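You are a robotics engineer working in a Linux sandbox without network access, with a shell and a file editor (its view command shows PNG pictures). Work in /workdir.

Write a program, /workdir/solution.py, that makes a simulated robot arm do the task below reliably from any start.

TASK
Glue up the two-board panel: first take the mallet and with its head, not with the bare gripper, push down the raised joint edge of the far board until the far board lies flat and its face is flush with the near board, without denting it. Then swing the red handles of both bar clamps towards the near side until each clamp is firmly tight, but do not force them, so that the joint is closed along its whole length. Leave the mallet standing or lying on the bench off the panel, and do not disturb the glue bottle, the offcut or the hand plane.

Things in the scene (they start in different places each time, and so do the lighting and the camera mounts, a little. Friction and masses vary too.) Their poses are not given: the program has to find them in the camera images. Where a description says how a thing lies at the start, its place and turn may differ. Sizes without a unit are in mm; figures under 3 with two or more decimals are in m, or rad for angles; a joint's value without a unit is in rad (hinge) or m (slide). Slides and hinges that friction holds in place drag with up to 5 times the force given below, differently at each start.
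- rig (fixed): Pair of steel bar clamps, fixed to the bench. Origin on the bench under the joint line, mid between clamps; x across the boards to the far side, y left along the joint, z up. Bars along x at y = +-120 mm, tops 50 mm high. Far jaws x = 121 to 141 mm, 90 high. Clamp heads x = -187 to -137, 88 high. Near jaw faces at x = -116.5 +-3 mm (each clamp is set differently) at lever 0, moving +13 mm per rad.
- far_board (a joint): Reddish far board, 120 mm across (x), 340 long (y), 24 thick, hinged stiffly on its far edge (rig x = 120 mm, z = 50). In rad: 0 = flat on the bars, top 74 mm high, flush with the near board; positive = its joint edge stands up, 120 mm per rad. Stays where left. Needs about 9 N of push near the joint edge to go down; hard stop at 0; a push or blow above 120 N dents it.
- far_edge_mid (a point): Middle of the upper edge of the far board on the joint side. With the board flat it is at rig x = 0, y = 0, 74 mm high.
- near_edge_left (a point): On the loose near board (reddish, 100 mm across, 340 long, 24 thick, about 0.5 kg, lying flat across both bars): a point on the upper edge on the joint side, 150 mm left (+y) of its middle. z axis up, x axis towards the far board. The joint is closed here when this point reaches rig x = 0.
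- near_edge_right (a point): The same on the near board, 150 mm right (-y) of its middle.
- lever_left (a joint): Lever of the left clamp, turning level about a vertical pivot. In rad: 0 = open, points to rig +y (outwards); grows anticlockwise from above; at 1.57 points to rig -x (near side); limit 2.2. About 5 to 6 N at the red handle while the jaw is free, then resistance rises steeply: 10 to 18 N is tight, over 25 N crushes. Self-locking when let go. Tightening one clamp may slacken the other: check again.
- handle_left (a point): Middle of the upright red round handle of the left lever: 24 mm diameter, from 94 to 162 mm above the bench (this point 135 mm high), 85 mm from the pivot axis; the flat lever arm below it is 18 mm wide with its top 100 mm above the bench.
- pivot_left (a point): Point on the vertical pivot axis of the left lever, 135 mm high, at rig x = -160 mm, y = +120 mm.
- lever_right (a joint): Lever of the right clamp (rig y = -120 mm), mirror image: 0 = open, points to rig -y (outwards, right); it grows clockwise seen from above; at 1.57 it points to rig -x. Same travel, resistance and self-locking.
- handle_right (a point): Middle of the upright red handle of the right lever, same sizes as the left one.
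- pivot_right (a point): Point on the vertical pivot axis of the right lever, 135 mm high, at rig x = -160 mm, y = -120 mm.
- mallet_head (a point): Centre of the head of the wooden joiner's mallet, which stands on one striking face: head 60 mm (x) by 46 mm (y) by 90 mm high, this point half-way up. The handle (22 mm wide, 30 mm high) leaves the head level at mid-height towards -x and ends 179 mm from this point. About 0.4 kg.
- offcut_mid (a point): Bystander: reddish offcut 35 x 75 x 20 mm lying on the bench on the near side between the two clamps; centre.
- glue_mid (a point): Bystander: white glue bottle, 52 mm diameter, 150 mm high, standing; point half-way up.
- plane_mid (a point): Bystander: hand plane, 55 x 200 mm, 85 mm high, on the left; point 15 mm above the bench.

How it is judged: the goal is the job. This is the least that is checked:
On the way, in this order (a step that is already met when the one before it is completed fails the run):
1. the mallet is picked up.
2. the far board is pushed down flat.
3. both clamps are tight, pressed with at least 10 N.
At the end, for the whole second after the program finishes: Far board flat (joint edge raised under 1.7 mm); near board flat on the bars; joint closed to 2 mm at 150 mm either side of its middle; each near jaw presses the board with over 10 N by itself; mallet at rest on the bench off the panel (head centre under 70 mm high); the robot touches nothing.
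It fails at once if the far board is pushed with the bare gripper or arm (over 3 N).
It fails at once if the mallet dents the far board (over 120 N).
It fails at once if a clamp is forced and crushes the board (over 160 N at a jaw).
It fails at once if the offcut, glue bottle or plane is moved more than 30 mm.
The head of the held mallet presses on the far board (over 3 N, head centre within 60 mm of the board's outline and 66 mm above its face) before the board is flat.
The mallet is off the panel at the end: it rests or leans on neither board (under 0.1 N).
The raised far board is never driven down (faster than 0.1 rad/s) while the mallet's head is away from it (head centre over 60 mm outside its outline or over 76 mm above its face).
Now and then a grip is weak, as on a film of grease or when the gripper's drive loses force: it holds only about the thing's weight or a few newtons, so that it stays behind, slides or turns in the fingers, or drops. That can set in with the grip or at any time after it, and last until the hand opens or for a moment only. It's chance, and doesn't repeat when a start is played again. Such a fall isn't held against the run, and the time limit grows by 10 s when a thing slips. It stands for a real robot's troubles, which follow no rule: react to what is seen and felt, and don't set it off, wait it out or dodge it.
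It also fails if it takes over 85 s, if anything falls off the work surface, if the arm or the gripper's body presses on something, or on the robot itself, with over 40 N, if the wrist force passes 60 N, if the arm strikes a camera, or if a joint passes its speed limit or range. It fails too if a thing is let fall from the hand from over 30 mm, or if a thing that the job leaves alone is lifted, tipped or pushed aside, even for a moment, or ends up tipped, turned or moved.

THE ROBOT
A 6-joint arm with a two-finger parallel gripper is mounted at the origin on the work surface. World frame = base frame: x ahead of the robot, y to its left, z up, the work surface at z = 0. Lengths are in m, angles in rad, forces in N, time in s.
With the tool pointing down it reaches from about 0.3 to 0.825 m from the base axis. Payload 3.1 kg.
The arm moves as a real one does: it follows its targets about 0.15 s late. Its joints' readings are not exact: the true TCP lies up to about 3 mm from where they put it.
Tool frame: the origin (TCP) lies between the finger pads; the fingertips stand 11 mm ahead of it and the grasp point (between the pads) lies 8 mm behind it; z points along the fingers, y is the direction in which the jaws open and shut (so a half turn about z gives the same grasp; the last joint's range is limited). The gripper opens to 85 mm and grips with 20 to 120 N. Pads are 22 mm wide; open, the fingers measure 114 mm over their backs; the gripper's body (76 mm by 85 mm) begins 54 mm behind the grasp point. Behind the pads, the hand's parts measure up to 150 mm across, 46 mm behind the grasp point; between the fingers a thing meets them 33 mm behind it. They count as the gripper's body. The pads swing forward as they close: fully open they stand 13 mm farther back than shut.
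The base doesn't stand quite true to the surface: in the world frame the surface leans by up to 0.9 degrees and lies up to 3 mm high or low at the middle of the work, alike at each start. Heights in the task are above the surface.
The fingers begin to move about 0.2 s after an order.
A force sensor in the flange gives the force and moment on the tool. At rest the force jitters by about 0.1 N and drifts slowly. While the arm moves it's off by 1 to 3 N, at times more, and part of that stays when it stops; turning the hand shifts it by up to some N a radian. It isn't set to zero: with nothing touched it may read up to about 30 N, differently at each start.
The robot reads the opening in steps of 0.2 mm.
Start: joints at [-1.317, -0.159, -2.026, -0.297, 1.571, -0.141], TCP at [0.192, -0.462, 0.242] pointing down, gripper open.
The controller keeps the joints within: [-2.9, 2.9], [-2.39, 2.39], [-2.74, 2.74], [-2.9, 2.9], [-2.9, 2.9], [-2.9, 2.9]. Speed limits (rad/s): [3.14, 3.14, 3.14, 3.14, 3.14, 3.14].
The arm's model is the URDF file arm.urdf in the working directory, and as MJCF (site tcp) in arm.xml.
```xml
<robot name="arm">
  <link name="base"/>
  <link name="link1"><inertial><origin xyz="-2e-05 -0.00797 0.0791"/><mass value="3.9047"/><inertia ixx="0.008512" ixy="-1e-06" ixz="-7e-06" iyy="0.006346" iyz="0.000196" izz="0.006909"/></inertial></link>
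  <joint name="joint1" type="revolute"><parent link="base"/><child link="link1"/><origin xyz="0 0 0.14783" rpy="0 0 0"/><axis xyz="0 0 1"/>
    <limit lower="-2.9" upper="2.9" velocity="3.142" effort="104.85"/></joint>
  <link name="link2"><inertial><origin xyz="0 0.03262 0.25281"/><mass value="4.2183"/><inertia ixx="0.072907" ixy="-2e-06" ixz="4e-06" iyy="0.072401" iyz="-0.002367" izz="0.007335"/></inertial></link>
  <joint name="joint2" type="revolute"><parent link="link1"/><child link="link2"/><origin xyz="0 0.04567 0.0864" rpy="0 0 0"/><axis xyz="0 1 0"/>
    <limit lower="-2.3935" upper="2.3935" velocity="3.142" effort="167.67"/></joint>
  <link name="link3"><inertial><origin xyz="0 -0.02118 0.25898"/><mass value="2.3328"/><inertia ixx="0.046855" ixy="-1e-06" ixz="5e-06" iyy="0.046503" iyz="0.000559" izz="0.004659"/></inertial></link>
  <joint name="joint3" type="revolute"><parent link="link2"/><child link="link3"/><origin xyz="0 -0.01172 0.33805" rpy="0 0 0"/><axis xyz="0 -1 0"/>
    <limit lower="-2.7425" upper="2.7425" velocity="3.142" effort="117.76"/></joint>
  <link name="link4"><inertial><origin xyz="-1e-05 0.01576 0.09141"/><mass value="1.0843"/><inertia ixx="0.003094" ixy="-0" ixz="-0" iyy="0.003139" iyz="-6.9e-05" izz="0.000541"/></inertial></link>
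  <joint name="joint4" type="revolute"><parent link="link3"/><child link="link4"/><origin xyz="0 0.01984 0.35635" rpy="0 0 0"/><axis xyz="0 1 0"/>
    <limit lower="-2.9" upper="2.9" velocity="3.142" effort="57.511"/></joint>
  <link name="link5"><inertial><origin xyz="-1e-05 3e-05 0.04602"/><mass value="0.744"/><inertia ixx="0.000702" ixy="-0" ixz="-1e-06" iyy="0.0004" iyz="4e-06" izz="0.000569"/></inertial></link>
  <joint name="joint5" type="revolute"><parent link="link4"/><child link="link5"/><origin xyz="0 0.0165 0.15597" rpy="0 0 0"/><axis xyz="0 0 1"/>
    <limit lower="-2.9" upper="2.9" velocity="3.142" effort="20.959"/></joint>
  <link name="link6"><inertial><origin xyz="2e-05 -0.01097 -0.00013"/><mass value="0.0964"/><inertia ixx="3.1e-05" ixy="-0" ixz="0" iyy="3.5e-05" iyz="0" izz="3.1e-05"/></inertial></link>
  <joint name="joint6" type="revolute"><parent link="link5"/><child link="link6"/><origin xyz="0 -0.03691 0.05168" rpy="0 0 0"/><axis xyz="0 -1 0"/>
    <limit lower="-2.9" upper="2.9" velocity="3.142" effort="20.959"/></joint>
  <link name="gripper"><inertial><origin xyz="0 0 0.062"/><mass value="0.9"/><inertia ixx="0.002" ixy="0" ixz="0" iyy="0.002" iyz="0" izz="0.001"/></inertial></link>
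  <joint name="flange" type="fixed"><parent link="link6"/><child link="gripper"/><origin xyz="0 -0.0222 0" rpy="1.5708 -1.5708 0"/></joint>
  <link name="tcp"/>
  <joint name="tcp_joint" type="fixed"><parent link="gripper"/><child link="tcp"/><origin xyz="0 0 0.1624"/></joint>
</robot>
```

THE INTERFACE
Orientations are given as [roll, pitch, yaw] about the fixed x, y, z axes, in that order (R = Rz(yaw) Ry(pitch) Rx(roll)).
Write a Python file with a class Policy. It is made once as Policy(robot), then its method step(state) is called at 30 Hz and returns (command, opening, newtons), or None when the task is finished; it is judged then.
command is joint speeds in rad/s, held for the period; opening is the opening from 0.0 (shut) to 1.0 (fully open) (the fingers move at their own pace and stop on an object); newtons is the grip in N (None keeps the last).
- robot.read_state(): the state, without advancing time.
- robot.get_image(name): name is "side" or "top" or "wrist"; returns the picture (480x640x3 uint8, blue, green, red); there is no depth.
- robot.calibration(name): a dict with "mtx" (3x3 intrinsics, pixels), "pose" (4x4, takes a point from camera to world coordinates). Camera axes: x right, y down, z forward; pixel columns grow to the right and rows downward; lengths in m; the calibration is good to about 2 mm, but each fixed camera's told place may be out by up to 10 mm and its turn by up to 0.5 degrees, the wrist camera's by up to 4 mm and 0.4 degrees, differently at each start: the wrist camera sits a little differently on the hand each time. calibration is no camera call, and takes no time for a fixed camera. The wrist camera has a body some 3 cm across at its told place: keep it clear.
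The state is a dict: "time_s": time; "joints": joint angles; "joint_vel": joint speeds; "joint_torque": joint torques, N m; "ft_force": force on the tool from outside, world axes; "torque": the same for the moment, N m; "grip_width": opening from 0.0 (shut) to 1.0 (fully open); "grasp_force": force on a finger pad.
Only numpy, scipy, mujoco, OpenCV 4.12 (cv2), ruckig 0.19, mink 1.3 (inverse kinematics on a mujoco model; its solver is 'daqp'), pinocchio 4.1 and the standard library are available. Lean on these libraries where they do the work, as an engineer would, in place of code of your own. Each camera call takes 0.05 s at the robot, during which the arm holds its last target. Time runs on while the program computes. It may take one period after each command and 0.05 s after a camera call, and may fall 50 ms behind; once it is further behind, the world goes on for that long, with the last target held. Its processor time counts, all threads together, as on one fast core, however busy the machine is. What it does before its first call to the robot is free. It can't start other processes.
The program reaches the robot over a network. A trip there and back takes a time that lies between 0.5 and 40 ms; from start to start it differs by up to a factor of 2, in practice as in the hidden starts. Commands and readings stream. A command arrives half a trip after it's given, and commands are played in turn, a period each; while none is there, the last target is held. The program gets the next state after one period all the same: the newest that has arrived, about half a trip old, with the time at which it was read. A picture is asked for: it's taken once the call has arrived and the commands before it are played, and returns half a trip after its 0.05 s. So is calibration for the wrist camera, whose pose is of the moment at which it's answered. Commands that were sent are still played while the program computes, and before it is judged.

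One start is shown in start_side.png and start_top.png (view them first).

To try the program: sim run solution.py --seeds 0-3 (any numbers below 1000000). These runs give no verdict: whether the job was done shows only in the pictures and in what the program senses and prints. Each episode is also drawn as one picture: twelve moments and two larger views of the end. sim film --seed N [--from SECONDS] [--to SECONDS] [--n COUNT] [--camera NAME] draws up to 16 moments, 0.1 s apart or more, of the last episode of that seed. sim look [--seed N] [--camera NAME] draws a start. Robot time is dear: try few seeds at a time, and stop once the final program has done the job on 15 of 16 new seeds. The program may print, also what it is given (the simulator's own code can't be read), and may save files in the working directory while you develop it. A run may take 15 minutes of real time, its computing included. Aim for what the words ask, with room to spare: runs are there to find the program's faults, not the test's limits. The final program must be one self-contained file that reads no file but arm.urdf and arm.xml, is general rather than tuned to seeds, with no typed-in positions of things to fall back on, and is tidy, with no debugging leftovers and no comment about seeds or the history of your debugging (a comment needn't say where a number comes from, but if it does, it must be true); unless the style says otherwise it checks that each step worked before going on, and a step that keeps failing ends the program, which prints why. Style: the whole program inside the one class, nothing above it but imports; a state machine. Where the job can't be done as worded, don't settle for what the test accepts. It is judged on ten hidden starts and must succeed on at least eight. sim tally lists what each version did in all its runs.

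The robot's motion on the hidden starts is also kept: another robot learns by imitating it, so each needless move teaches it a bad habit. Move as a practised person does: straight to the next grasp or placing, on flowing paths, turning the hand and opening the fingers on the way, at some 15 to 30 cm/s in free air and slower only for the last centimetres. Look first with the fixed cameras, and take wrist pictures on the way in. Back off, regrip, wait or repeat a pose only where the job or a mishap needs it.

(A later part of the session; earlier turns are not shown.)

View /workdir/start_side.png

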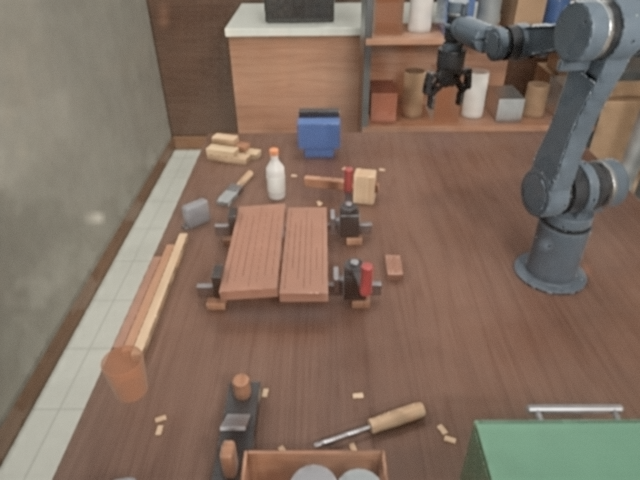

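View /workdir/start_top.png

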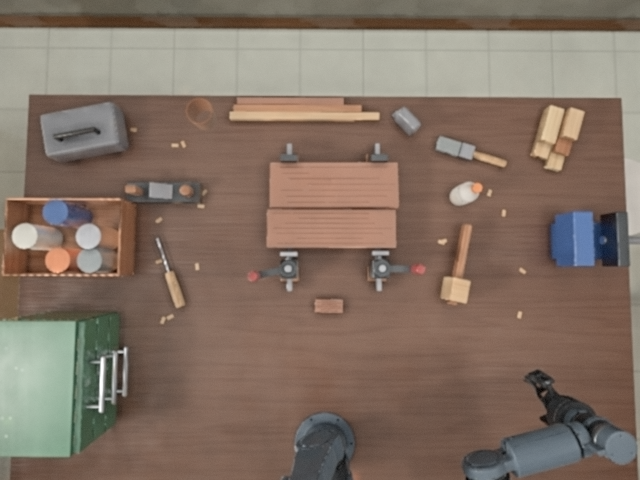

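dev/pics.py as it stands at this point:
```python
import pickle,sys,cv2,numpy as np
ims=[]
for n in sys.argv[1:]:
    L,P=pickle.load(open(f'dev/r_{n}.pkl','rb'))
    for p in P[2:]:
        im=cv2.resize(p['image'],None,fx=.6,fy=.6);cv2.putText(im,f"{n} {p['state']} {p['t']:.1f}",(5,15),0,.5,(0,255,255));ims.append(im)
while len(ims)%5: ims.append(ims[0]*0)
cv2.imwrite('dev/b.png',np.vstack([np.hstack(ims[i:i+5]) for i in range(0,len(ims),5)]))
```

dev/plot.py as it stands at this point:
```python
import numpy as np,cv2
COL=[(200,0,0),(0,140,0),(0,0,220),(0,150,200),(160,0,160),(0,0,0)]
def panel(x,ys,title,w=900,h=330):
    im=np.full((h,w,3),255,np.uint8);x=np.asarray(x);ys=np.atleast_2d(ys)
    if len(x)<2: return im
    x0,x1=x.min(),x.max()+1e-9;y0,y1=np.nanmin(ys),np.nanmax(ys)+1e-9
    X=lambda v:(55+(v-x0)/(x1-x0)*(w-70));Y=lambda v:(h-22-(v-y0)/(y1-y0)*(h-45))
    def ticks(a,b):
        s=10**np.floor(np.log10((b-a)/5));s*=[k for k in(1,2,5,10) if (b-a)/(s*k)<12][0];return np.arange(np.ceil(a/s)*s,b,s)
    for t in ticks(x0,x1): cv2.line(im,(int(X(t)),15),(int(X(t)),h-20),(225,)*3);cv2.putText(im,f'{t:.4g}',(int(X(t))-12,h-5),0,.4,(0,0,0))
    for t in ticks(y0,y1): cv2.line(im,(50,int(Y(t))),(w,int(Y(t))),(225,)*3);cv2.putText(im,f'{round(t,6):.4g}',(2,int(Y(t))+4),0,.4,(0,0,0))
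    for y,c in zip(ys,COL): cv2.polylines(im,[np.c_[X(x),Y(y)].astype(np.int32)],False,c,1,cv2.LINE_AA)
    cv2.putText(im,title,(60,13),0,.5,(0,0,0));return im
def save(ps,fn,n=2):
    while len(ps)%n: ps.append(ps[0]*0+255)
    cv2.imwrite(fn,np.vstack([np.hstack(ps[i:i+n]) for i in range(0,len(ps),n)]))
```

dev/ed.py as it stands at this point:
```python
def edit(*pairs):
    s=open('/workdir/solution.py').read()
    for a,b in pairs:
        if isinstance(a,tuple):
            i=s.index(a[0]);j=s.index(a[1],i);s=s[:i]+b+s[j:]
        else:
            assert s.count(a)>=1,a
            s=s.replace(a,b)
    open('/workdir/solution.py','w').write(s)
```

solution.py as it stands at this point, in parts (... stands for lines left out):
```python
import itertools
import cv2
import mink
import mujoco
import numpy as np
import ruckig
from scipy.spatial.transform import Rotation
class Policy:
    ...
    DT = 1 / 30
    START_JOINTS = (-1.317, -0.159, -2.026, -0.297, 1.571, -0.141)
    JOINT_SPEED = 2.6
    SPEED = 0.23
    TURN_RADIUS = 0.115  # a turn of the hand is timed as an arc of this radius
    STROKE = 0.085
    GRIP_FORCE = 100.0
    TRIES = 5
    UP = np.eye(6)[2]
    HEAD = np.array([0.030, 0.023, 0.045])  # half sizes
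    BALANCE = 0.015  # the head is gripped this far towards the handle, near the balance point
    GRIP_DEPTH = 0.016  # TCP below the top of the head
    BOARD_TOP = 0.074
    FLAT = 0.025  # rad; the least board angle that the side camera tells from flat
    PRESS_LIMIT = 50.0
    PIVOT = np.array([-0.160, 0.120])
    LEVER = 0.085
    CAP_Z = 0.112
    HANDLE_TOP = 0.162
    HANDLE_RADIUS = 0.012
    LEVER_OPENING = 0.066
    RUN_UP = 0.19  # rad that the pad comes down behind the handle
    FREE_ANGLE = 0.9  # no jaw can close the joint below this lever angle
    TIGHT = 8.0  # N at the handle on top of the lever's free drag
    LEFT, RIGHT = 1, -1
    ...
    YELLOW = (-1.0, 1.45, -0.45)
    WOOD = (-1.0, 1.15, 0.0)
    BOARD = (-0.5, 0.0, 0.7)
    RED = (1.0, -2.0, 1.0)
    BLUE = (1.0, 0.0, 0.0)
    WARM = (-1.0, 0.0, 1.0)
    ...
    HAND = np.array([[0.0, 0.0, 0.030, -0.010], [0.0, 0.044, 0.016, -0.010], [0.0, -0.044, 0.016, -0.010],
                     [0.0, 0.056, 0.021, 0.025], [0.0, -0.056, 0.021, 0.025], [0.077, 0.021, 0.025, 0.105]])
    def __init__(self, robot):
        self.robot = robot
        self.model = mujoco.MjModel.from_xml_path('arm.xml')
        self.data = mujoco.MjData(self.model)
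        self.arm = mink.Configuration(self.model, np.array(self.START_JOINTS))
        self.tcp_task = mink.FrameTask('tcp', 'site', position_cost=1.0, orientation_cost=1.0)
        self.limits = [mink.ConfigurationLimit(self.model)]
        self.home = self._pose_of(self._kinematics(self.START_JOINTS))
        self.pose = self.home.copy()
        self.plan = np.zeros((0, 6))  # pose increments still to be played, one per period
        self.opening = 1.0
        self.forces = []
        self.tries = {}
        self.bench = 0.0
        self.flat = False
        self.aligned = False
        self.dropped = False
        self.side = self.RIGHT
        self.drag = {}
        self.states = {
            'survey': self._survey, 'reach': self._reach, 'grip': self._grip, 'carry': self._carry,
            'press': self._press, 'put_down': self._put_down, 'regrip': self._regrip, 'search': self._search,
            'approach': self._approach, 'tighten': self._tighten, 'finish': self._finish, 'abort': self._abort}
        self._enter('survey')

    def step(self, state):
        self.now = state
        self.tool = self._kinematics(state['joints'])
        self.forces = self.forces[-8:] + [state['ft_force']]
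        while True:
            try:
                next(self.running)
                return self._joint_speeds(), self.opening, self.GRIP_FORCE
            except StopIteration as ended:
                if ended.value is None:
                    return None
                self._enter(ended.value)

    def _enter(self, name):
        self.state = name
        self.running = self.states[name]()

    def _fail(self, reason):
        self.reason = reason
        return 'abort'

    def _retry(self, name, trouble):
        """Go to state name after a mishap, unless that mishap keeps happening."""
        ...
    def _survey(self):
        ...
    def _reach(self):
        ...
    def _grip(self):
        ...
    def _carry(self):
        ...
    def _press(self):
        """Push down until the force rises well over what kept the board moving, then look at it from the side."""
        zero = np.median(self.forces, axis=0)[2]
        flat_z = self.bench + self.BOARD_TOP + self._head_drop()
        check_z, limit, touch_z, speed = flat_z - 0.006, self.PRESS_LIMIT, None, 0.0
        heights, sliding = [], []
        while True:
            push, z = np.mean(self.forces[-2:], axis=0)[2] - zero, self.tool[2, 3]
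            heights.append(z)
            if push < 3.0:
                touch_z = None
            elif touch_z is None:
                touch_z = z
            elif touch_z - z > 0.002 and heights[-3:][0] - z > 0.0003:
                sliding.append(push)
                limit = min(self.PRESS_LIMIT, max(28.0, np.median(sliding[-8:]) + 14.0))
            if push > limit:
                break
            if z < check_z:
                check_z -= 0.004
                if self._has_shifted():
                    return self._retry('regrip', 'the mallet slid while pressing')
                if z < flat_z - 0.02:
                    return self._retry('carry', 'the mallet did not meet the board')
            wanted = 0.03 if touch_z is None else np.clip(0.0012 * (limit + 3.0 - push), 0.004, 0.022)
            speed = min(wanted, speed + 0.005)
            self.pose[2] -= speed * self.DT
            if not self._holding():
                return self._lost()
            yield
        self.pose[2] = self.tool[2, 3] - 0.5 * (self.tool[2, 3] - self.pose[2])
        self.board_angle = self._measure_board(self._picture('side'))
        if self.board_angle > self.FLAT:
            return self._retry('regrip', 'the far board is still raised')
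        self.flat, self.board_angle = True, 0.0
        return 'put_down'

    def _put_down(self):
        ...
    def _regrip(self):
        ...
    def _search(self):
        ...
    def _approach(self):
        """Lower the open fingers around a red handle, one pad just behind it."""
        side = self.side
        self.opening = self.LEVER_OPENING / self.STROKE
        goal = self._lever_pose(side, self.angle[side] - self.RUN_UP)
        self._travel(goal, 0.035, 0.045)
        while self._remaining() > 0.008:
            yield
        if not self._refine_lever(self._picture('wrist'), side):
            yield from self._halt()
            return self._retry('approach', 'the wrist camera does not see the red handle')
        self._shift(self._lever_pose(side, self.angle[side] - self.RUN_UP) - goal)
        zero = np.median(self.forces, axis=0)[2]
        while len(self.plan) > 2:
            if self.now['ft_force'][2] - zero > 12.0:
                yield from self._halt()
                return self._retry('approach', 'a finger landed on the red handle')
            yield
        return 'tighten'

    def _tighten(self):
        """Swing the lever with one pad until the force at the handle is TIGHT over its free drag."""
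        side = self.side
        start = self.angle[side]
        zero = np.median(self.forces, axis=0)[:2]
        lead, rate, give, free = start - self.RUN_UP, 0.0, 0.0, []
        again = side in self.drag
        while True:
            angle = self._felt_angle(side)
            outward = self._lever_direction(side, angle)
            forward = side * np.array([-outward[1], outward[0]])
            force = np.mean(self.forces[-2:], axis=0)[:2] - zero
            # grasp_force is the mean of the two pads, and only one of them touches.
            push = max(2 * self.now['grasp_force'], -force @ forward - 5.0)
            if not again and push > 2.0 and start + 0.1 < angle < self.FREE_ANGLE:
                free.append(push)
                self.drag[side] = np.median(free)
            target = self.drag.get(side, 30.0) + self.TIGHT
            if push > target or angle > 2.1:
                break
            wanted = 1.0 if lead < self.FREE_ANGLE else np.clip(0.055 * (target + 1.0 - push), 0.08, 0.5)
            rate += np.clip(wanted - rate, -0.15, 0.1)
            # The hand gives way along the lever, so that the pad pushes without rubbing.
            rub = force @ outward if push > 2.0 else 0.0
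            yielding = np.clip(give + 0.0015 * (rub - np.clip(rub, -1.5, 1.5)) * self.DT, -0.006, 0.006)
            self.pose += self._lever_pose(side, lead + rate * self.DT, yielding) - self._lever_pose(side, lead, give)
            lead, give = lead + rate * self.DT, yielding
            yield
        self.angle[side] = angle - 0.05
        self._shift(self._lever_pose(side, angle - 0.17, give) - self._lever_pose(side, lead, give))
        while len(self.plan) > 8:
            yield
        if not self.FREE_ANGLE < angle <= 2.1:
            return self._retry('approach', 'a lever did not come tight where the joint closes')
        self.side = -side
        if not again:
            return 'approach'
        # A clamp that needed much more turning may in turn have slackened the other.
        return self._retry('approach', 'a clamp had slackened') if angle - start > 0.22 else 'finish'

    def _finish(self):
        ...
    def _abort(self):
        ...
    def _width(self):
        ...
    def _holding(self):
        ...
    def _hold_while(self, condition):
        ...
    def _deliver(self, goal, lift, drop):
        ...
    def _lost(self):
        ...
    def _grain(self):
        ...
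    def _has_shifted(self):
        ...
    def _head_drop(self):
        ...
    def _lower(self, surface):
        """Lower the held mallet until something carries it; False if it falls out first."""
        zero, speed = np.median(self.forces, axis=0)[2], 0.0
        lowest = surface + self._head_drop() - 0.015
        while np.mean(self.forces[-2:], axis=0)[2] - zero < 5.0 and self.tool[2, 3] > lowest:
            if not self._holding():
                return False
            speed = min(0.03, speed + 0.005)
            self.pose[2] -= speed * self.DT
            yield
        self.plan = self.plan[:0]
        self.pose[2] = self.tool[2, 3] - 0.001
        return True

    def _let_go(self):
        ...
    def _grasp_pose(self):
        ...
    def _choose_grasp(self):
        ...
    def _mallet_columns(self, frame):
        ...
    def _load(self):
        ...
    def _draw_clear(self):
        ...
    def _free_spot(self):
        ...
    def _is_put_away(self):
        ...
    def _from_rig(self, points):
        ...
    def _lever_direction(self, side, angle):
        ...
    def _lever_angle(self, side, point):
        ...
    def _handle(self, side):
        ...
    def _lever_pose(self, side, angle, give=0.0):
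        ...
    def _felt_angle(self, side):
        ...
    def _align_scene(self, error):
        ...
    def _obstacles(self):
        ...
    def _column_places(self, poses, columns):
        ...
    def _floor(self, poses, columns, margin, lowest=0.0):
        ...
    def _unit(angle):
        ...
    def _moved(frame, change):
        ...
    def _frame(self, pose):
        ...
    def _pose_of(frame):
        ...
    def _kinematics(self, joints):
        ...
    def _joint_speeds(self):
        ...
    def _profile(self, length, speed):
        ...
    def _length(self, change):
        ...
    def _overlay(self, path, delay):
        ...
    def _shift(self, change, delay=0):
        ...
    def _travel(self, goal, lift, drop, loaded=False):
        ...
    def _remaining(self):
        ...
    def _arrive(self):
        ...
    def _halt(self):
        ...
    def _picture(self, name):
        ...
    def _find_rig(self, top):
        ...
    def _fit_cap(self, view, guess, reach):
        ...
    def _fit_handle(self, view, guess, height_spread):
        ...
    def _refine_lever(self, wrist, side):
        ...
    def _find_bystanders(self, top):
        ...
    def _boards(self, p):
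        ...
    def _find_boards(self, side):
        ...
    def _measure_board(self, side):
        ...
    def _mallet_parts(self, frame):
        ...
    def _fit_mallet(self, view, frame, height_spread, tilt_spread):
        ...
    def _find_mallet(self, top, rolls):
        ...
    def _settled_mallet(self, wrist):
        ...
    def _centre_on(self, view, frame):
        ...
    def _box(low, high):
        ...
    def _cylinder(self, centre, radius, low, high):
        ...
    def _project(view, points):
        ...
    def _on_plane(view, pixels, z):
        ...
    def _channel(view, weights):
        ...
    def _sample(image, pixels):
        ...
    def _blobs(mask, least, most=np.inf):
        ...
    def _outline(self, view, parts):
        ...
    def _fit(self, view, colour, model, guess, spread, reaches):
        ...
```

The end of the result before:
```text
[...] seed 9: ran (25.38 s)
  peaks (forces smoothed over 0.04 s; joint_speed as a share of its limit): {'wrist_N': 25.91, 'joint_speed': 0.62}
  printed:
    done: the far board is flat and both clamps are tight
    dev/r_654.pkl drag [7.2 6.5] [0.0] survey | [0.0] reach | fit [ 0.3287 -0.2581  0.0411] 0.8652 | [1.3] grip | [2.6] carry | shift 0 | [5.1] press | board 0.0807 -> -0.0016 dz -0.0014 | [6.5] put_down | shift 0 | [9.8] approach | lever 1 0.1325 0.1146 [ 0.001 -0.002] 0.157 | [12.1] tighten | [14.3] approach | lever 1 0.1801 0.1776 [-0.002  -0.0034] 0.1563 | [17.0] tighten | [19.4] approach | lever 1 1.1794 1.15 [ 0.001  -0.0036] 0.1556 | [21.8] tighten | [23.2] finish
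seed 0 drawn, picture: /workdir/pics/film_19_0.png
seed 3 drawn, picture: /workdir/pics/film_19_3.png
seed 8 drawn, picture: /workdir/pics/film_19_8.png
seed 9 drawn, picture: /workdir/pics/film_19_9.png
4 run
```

```bash
cd /workdir; python3 dev/show.py 066 187 600 654; python3 dev/pics.py 600 654; cat > dev/lev.py <<'E'
import pickle,sys;sys.path.insert(0,'dev')
from plot import *
ps=[]
for n in sys.argv[1:]:
    L,P=pickle.load(open(f'dev/r_{n}.pkl','rb'))
    A=lambda k:np.array([l[k] for l in L]);tag=A('tag');F=A('ft_force');T=A('T')
    m=tag=='press';ps.append(panel(T[m,2,3]*1e3,(F[m]-F[m][0]).T,n+' press',450,260))
    idx=np.flatnonzero(tag=='tighten');segs=np.split(idx,np.flatnonzero(np.diff(idx)>1)+1)
    for sgm in segs[:3]:
        sgm=sgm[:-1];ps.append(panel(A('ang')[sgm],[2*A('grasp_force')[sgm]],'pad',450,260))
save(ps,'dev/c.png',4)
E
python3 dev/lev.py 066 187 600 654
```

View /workdir/dev/a.png

View /workdir/dev/c.png

View /workdir/dev/b.png

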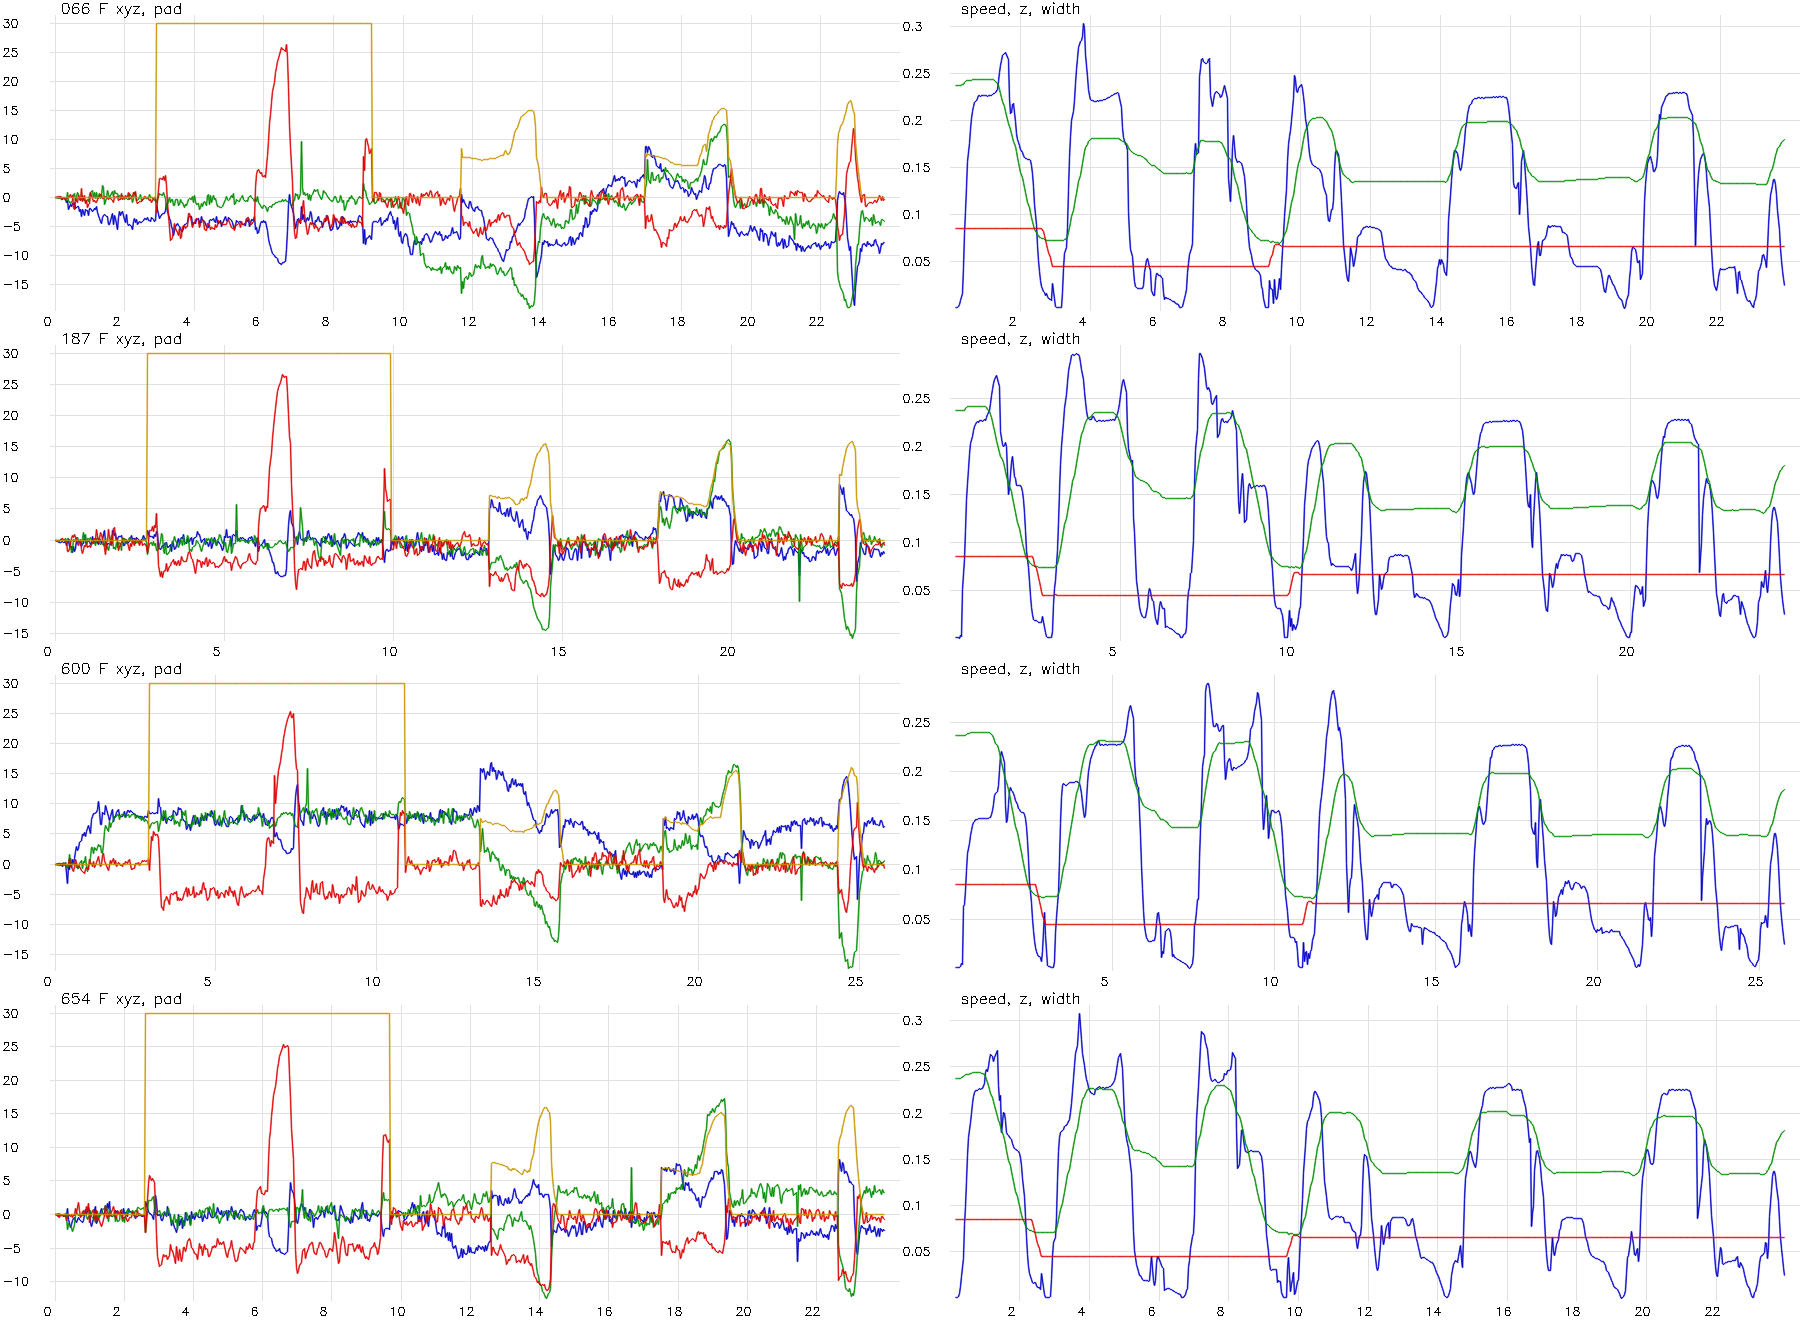

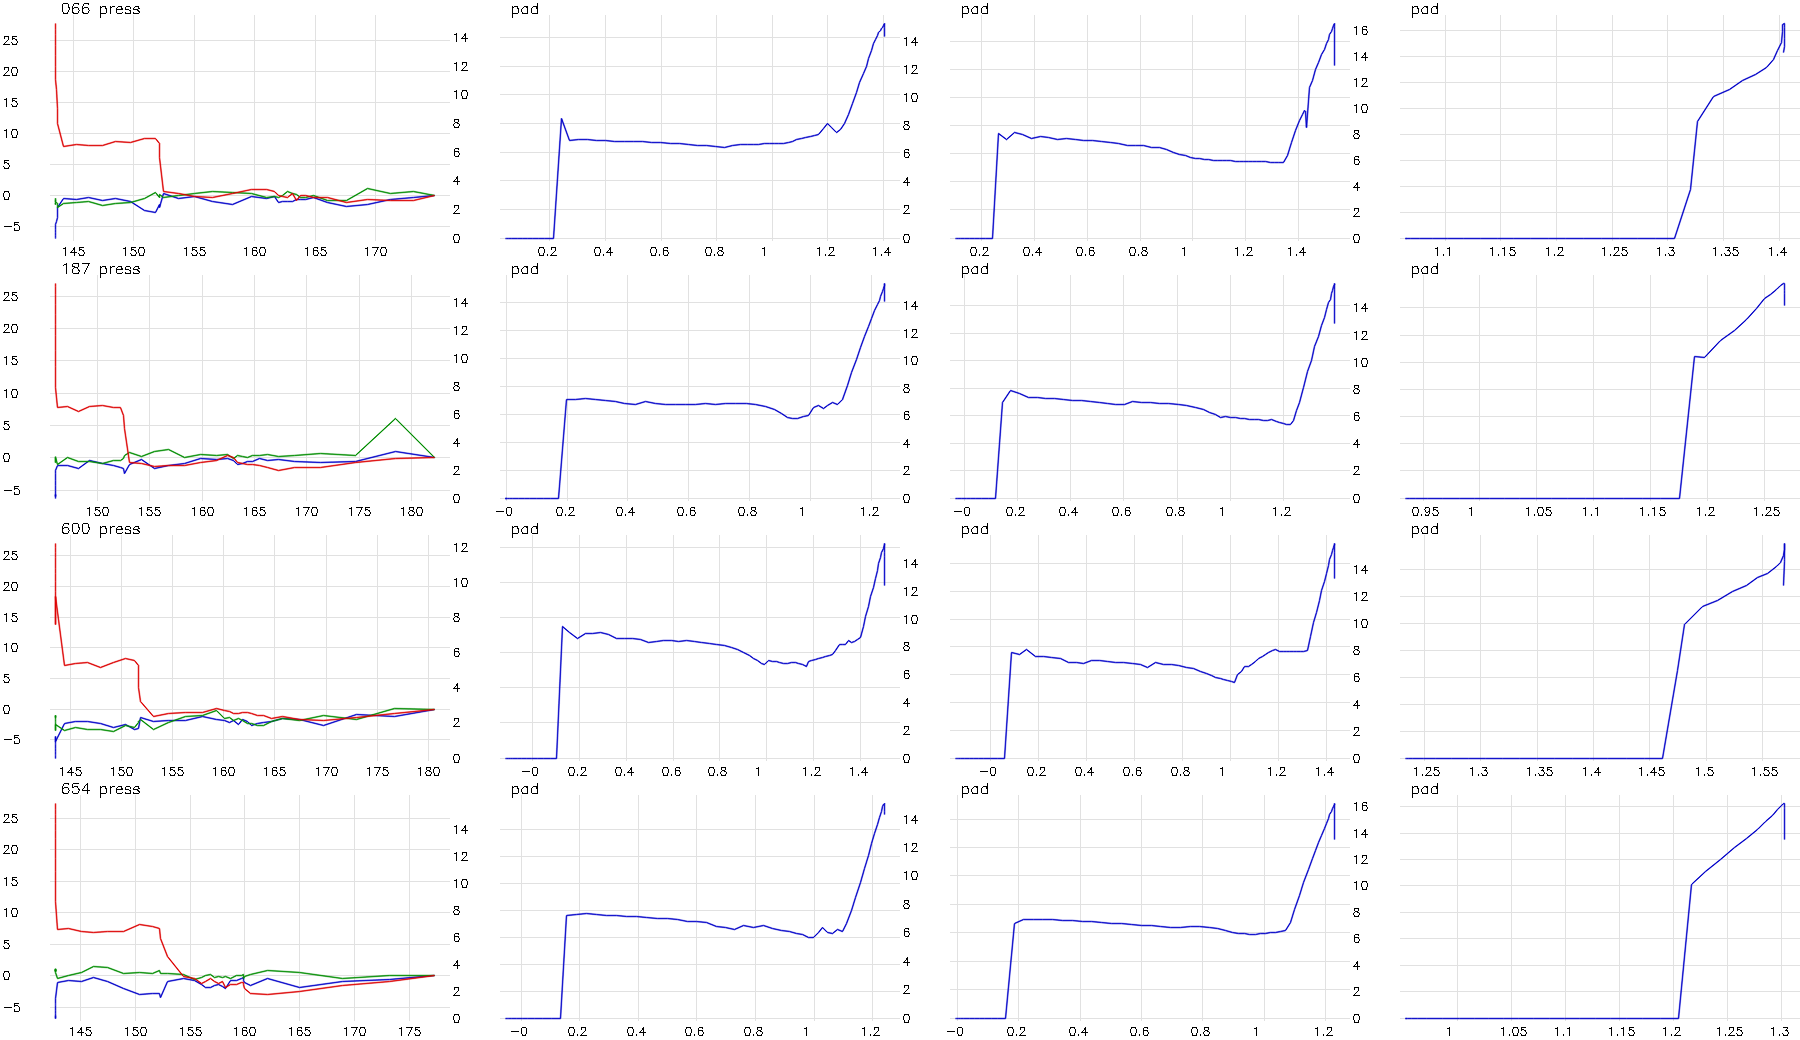

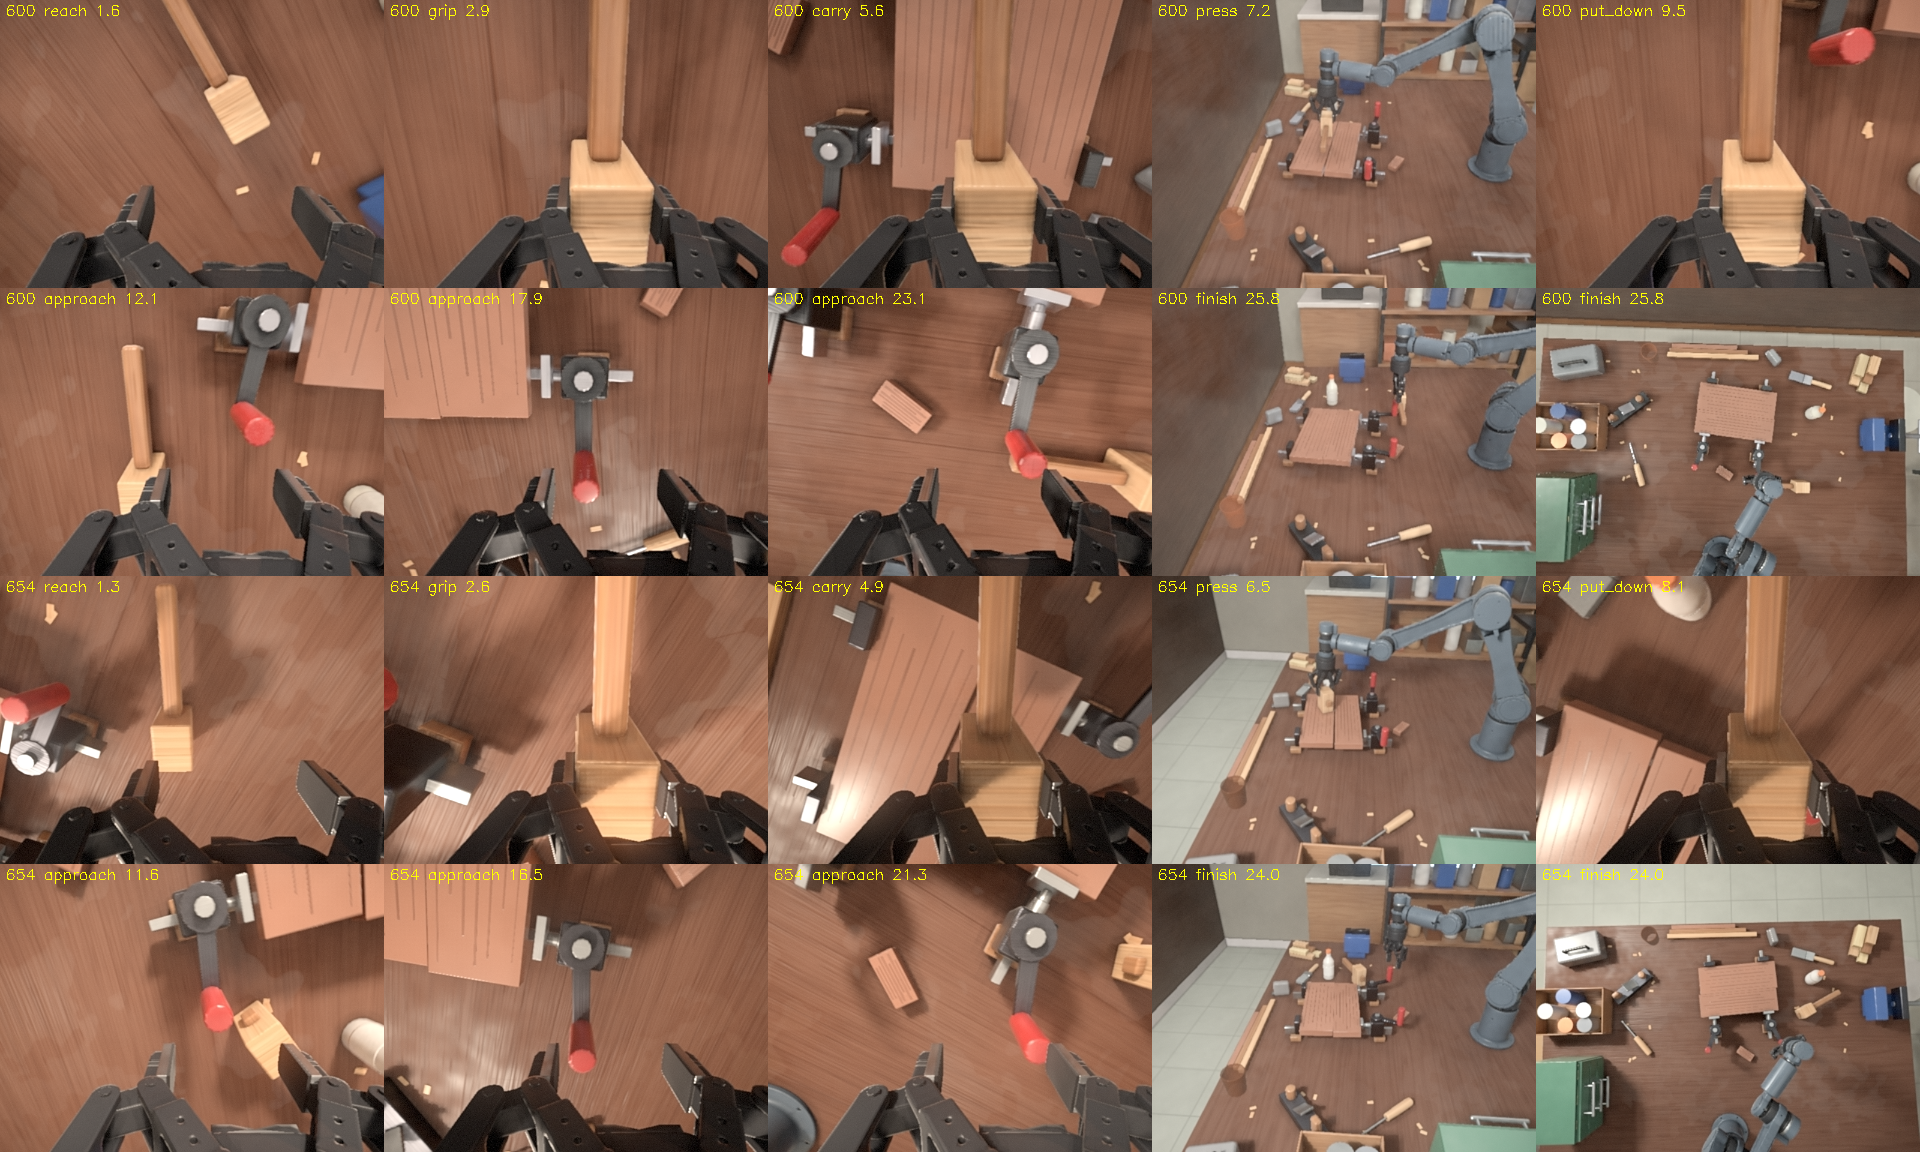

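```bash
cd /workdir; python3 - <<'E'
import sys;sys.path.insert(0,'dev')
from ed import edit
edit(
("self.forces = self.forces[-8:] + [state['ft_force']]","self.forces = self.forces[-8:] + [state['ft_force'] @ self.tool[:3, :3]]"),
("    def _fail(self","""    def _zero_force(self):
        self.bias = np.median(self.forces, axis=0)

    def _force(self):
        \"\"\"The force on the tool since it was zeroed, in world axes; the sensor's bias turns with the hand.\"\"\"
        return self.tool[:3, :3] @ (np.median(self.forces[-3:], axis=0) - self.bias)

    def _fail(self"""),
("        zero = np.median(self.forces, axis=0)[2]\n","        self._zero_force()\n"),
("np.mean(self.forces[-2:], axis=0)[2] - zero","self._force()[2]"),
("self.now['ft_force'][2] - zero > 12.0","self._force()[2] > 10.0"),
("        zero = np.median(self.forces, axis=0)[:2]\n","        self._zero_force()\n"),
("np.mean(self.forces[-2:], axis=0)[:2] - zero","self._force()[:2]"),
("        zero, speed = np.median(self.forces, axis=0)[2], 0.0\n        lowest = surface + self._head_drop() - 0.015","        self._zero_force()\n        lowest, speed = surface + self._head_drop() - 0.015, 0.0"),
("again = side in self.drag","again = side in self.tightened"),
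("        self.drag = {}\n","        self.drag = {}\n        self.tightened = set()\n"),
("        self.side = -side\n","        self.tightened.add(side)\n        self.side = -side\n"),
("if not again and push > 2.0","if push > 2.0"),
("self.drag.get(side, 30.0) + self.TIGHT","self.drag.get(side, 30.0 if angle < self.FREE_ANGLE else 6.0) + self.TIGHT"),
)
E
cat > dev/inj.py <<'E'

_W = Policy
class Policy(_W):
    def inject(s,out):
        key=int(abs(s.pics[0]['cam']['pose'][0,3])*1e6)%1000
        if not hasattr(s,'fired'): s.fired=0;s.ts={};s.lo=.53
        t=s.now['time_s'];s.ts.setdefault(s.state,t);mode=MODES[key]
        if s.fired==0 and s.state==mode[0] and t-s.ts[s.state]>=mode[1]: s.fired=1;s.t0=t;s.note('INJECT')
        if s.fired==1:
            if s.opening>0 or t-s.t0>mode[3]: s.fired=2
            elif mode[2]=='open': return out[0],.62,20
            else:
                s.lo+=np.clip((s.now['grasp_force']-mode[2])*.00004,-.0005,.001);return out[0],s.lo,20
        return out
E
(cat solution.py dev/wrap.py dev/inj.py; echo "MODES={66:('carry',0,'open',.6),187:('carry',.9,'open',.5),600:('carry',2.2,'open',.5),654:('press',0,3.0,9)}") > dev/t.py; sim run dev/t.py --seeds 0,3,8,9
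```

```text
seed 0: ran (27.94 s, 0.09 s of it while the program computed)
  peaks (forces smoothed over 0.04 s; joint_speed as a share of its limit): {'wrist_N': 26.78, 'joint_speed': 0.63}
  printed:
    3.2 s: the mallet slipped out of the fingers; next: regrip
    done: the far board is flat and both clamps are tight
    dev/r_066.pkl drag [6.6 6.9] [0.0] survey | [0.0] reach | fit [ 0.4074 -0.2445  0.0425] 0.6935 | [1.6] grip | [2.9] carry | INJECT | [3.2] regrip | settled [ 0.4066 -0.2456  0.043 ] [0.0037 0.0122 0.9999] | [4.3] grip | [5.7] carry | shift 0 | [7.8] press | board 0.0786 -> 0.0094 dz -0.0017 | [9.2] put_down | shift 0 | [12.0] approach | lever 1 0.245 0.2292 [ 0.0003 -0.007 ] 0.1551 | [13.9] tighten | [16.6] approach | lever 1 0.25 0.2648 [-0.0002 -0.0029] 0.1573 | [19.2] tighten | [22.1] approach | lever 1 1.3324 1.269 [-0.0007 -0.0003] 0.1535 | [24.4] tighten | [25.7] finish
seed 3: ran (32.24 s, 0.09 s of it while the program computed)
  peaks (forces smoothed over 0.04 s; joint_speed as a share of its limit): {'wrist_N': 26.81, 'joint_speed': 0.61}
  printed:
    3.9 s: the mallet slipped out of the fingers; next: search
    done: the far board is flat and both clamps are tight
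    dev/r_187.pkl drag [6.7 7. ] [0.0] survey | [0.0] reach | fit [ 0.4461 -0.3639  0.0441] 0.7642 | [1.4] grip | [2.7] carry | INJECT | [3.9] search | fit [ 0.4759 -0.2346  0.0441] 0.4222 | fit [ 0.4779 -0.2438  0.0221] 0.6957 | [5.4] reach | settled [ 0.4751 -0.2488  0.02  ] [-0.0099  0.9968 -0.0792] | [7.0] reach | fit [ 0.475  -0.2488  0.0201] 0.9485 | [7.0] grip | [8.9] carry | shift 0 | [11.5] press | board 0.0646 -> 0.0039 dz -0.0017 | [13.0] put_down | shift 0 | [16.7] approach | lever 1 0.1932 0.1808 [-0.0013 -0.0073] 0.1551 | [18.6] tighten | [21.0] approach | lever 1 0.1109 0.1217 [ 0.0002 -0.0086] 0.1575 | [23.7] tighten | [26.4] approach | lever 1 1.1811 1.1473 [ 0.0008 -0.0017] 0.1537 | [28.7] tighten | [30.0] finish
seed 8: stopped at 14.14 s: the force at the wrist passed 60 N (14.14 s, 0.19 s of it while the program computed)
  peaks (forces smoothed over 0.04 s; joint_speed as a share of its limit): {'wrist_N': 60.91, 'joint_speed': 0.97}
  printed:
    5.4 s: the mallet slipped out of the fingers; next: search
    11.2 s: no firm grip on the mallet; next: regrip
seed 9: ran (31.61 s, 0.09 s of it while the program computed)
  peaks (forces smoothed over 0.04 s; joint_speed as a share of its limit): {'wrist_N': 25.74, 'joint_speed': 0.62}
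  printed:
    5.7 s: the mallet slipped out of the fingers; next: search
    done: the far board is flat and both clamps are tight
    dev/r_654.pkl drag [7.1 6.6] [0.0] survey | [0.0] reach | fit [ 0.3287 -0.2581  0.0411] 0.8652 | [1.3] grip | [2.6] carry | shift 0 | [5.1] press | INJECT | [5.7] search | fit [ 0.6643 -0.0938  0.1151] 0.6519 | fit [ 0.668  -0.1028  0.0931] 0.2899 | [7.0] reach | settled [ 0.6564 -0.0982  0.1153] [3.000e-04 8.790e-02 9.961e-01] | [8.1] reach | fit [ 0.6559 -0.0978  0.1151] 0.8051 | [8.1] grip | [10.0] carry | shift 0 | [11.1] press | board 0.0807 -> -0.0012 dz -0.0038 | [12.5] put_down | shift 0 | [15.9] approach | lever 1 0.1325 0.1144 [ 0.0011 -0.002 ] 0.1568 | [18.2] tighten | [20.6] approach | lever 1 0.1801 0.1768 [-0.002  -0.0034] 0.1562 | [23.3] tighten | [25.7] approach | lever 1 1.2021 1.1498 [ 0.0009 -0.0038] 0.1554 | [28.0] tighten | [29.4] finish
seed 0 drawn, picture: /workdir/pics/film_23_0.png
seed 3 drawn, picture: /workdir/pics/film_23_3.png
seed 8 drawn, picture: /workdir/pics/film_23_8.png
seed 9 drawn, picture: /workdir/pics/film_23_9.png
4 run
```

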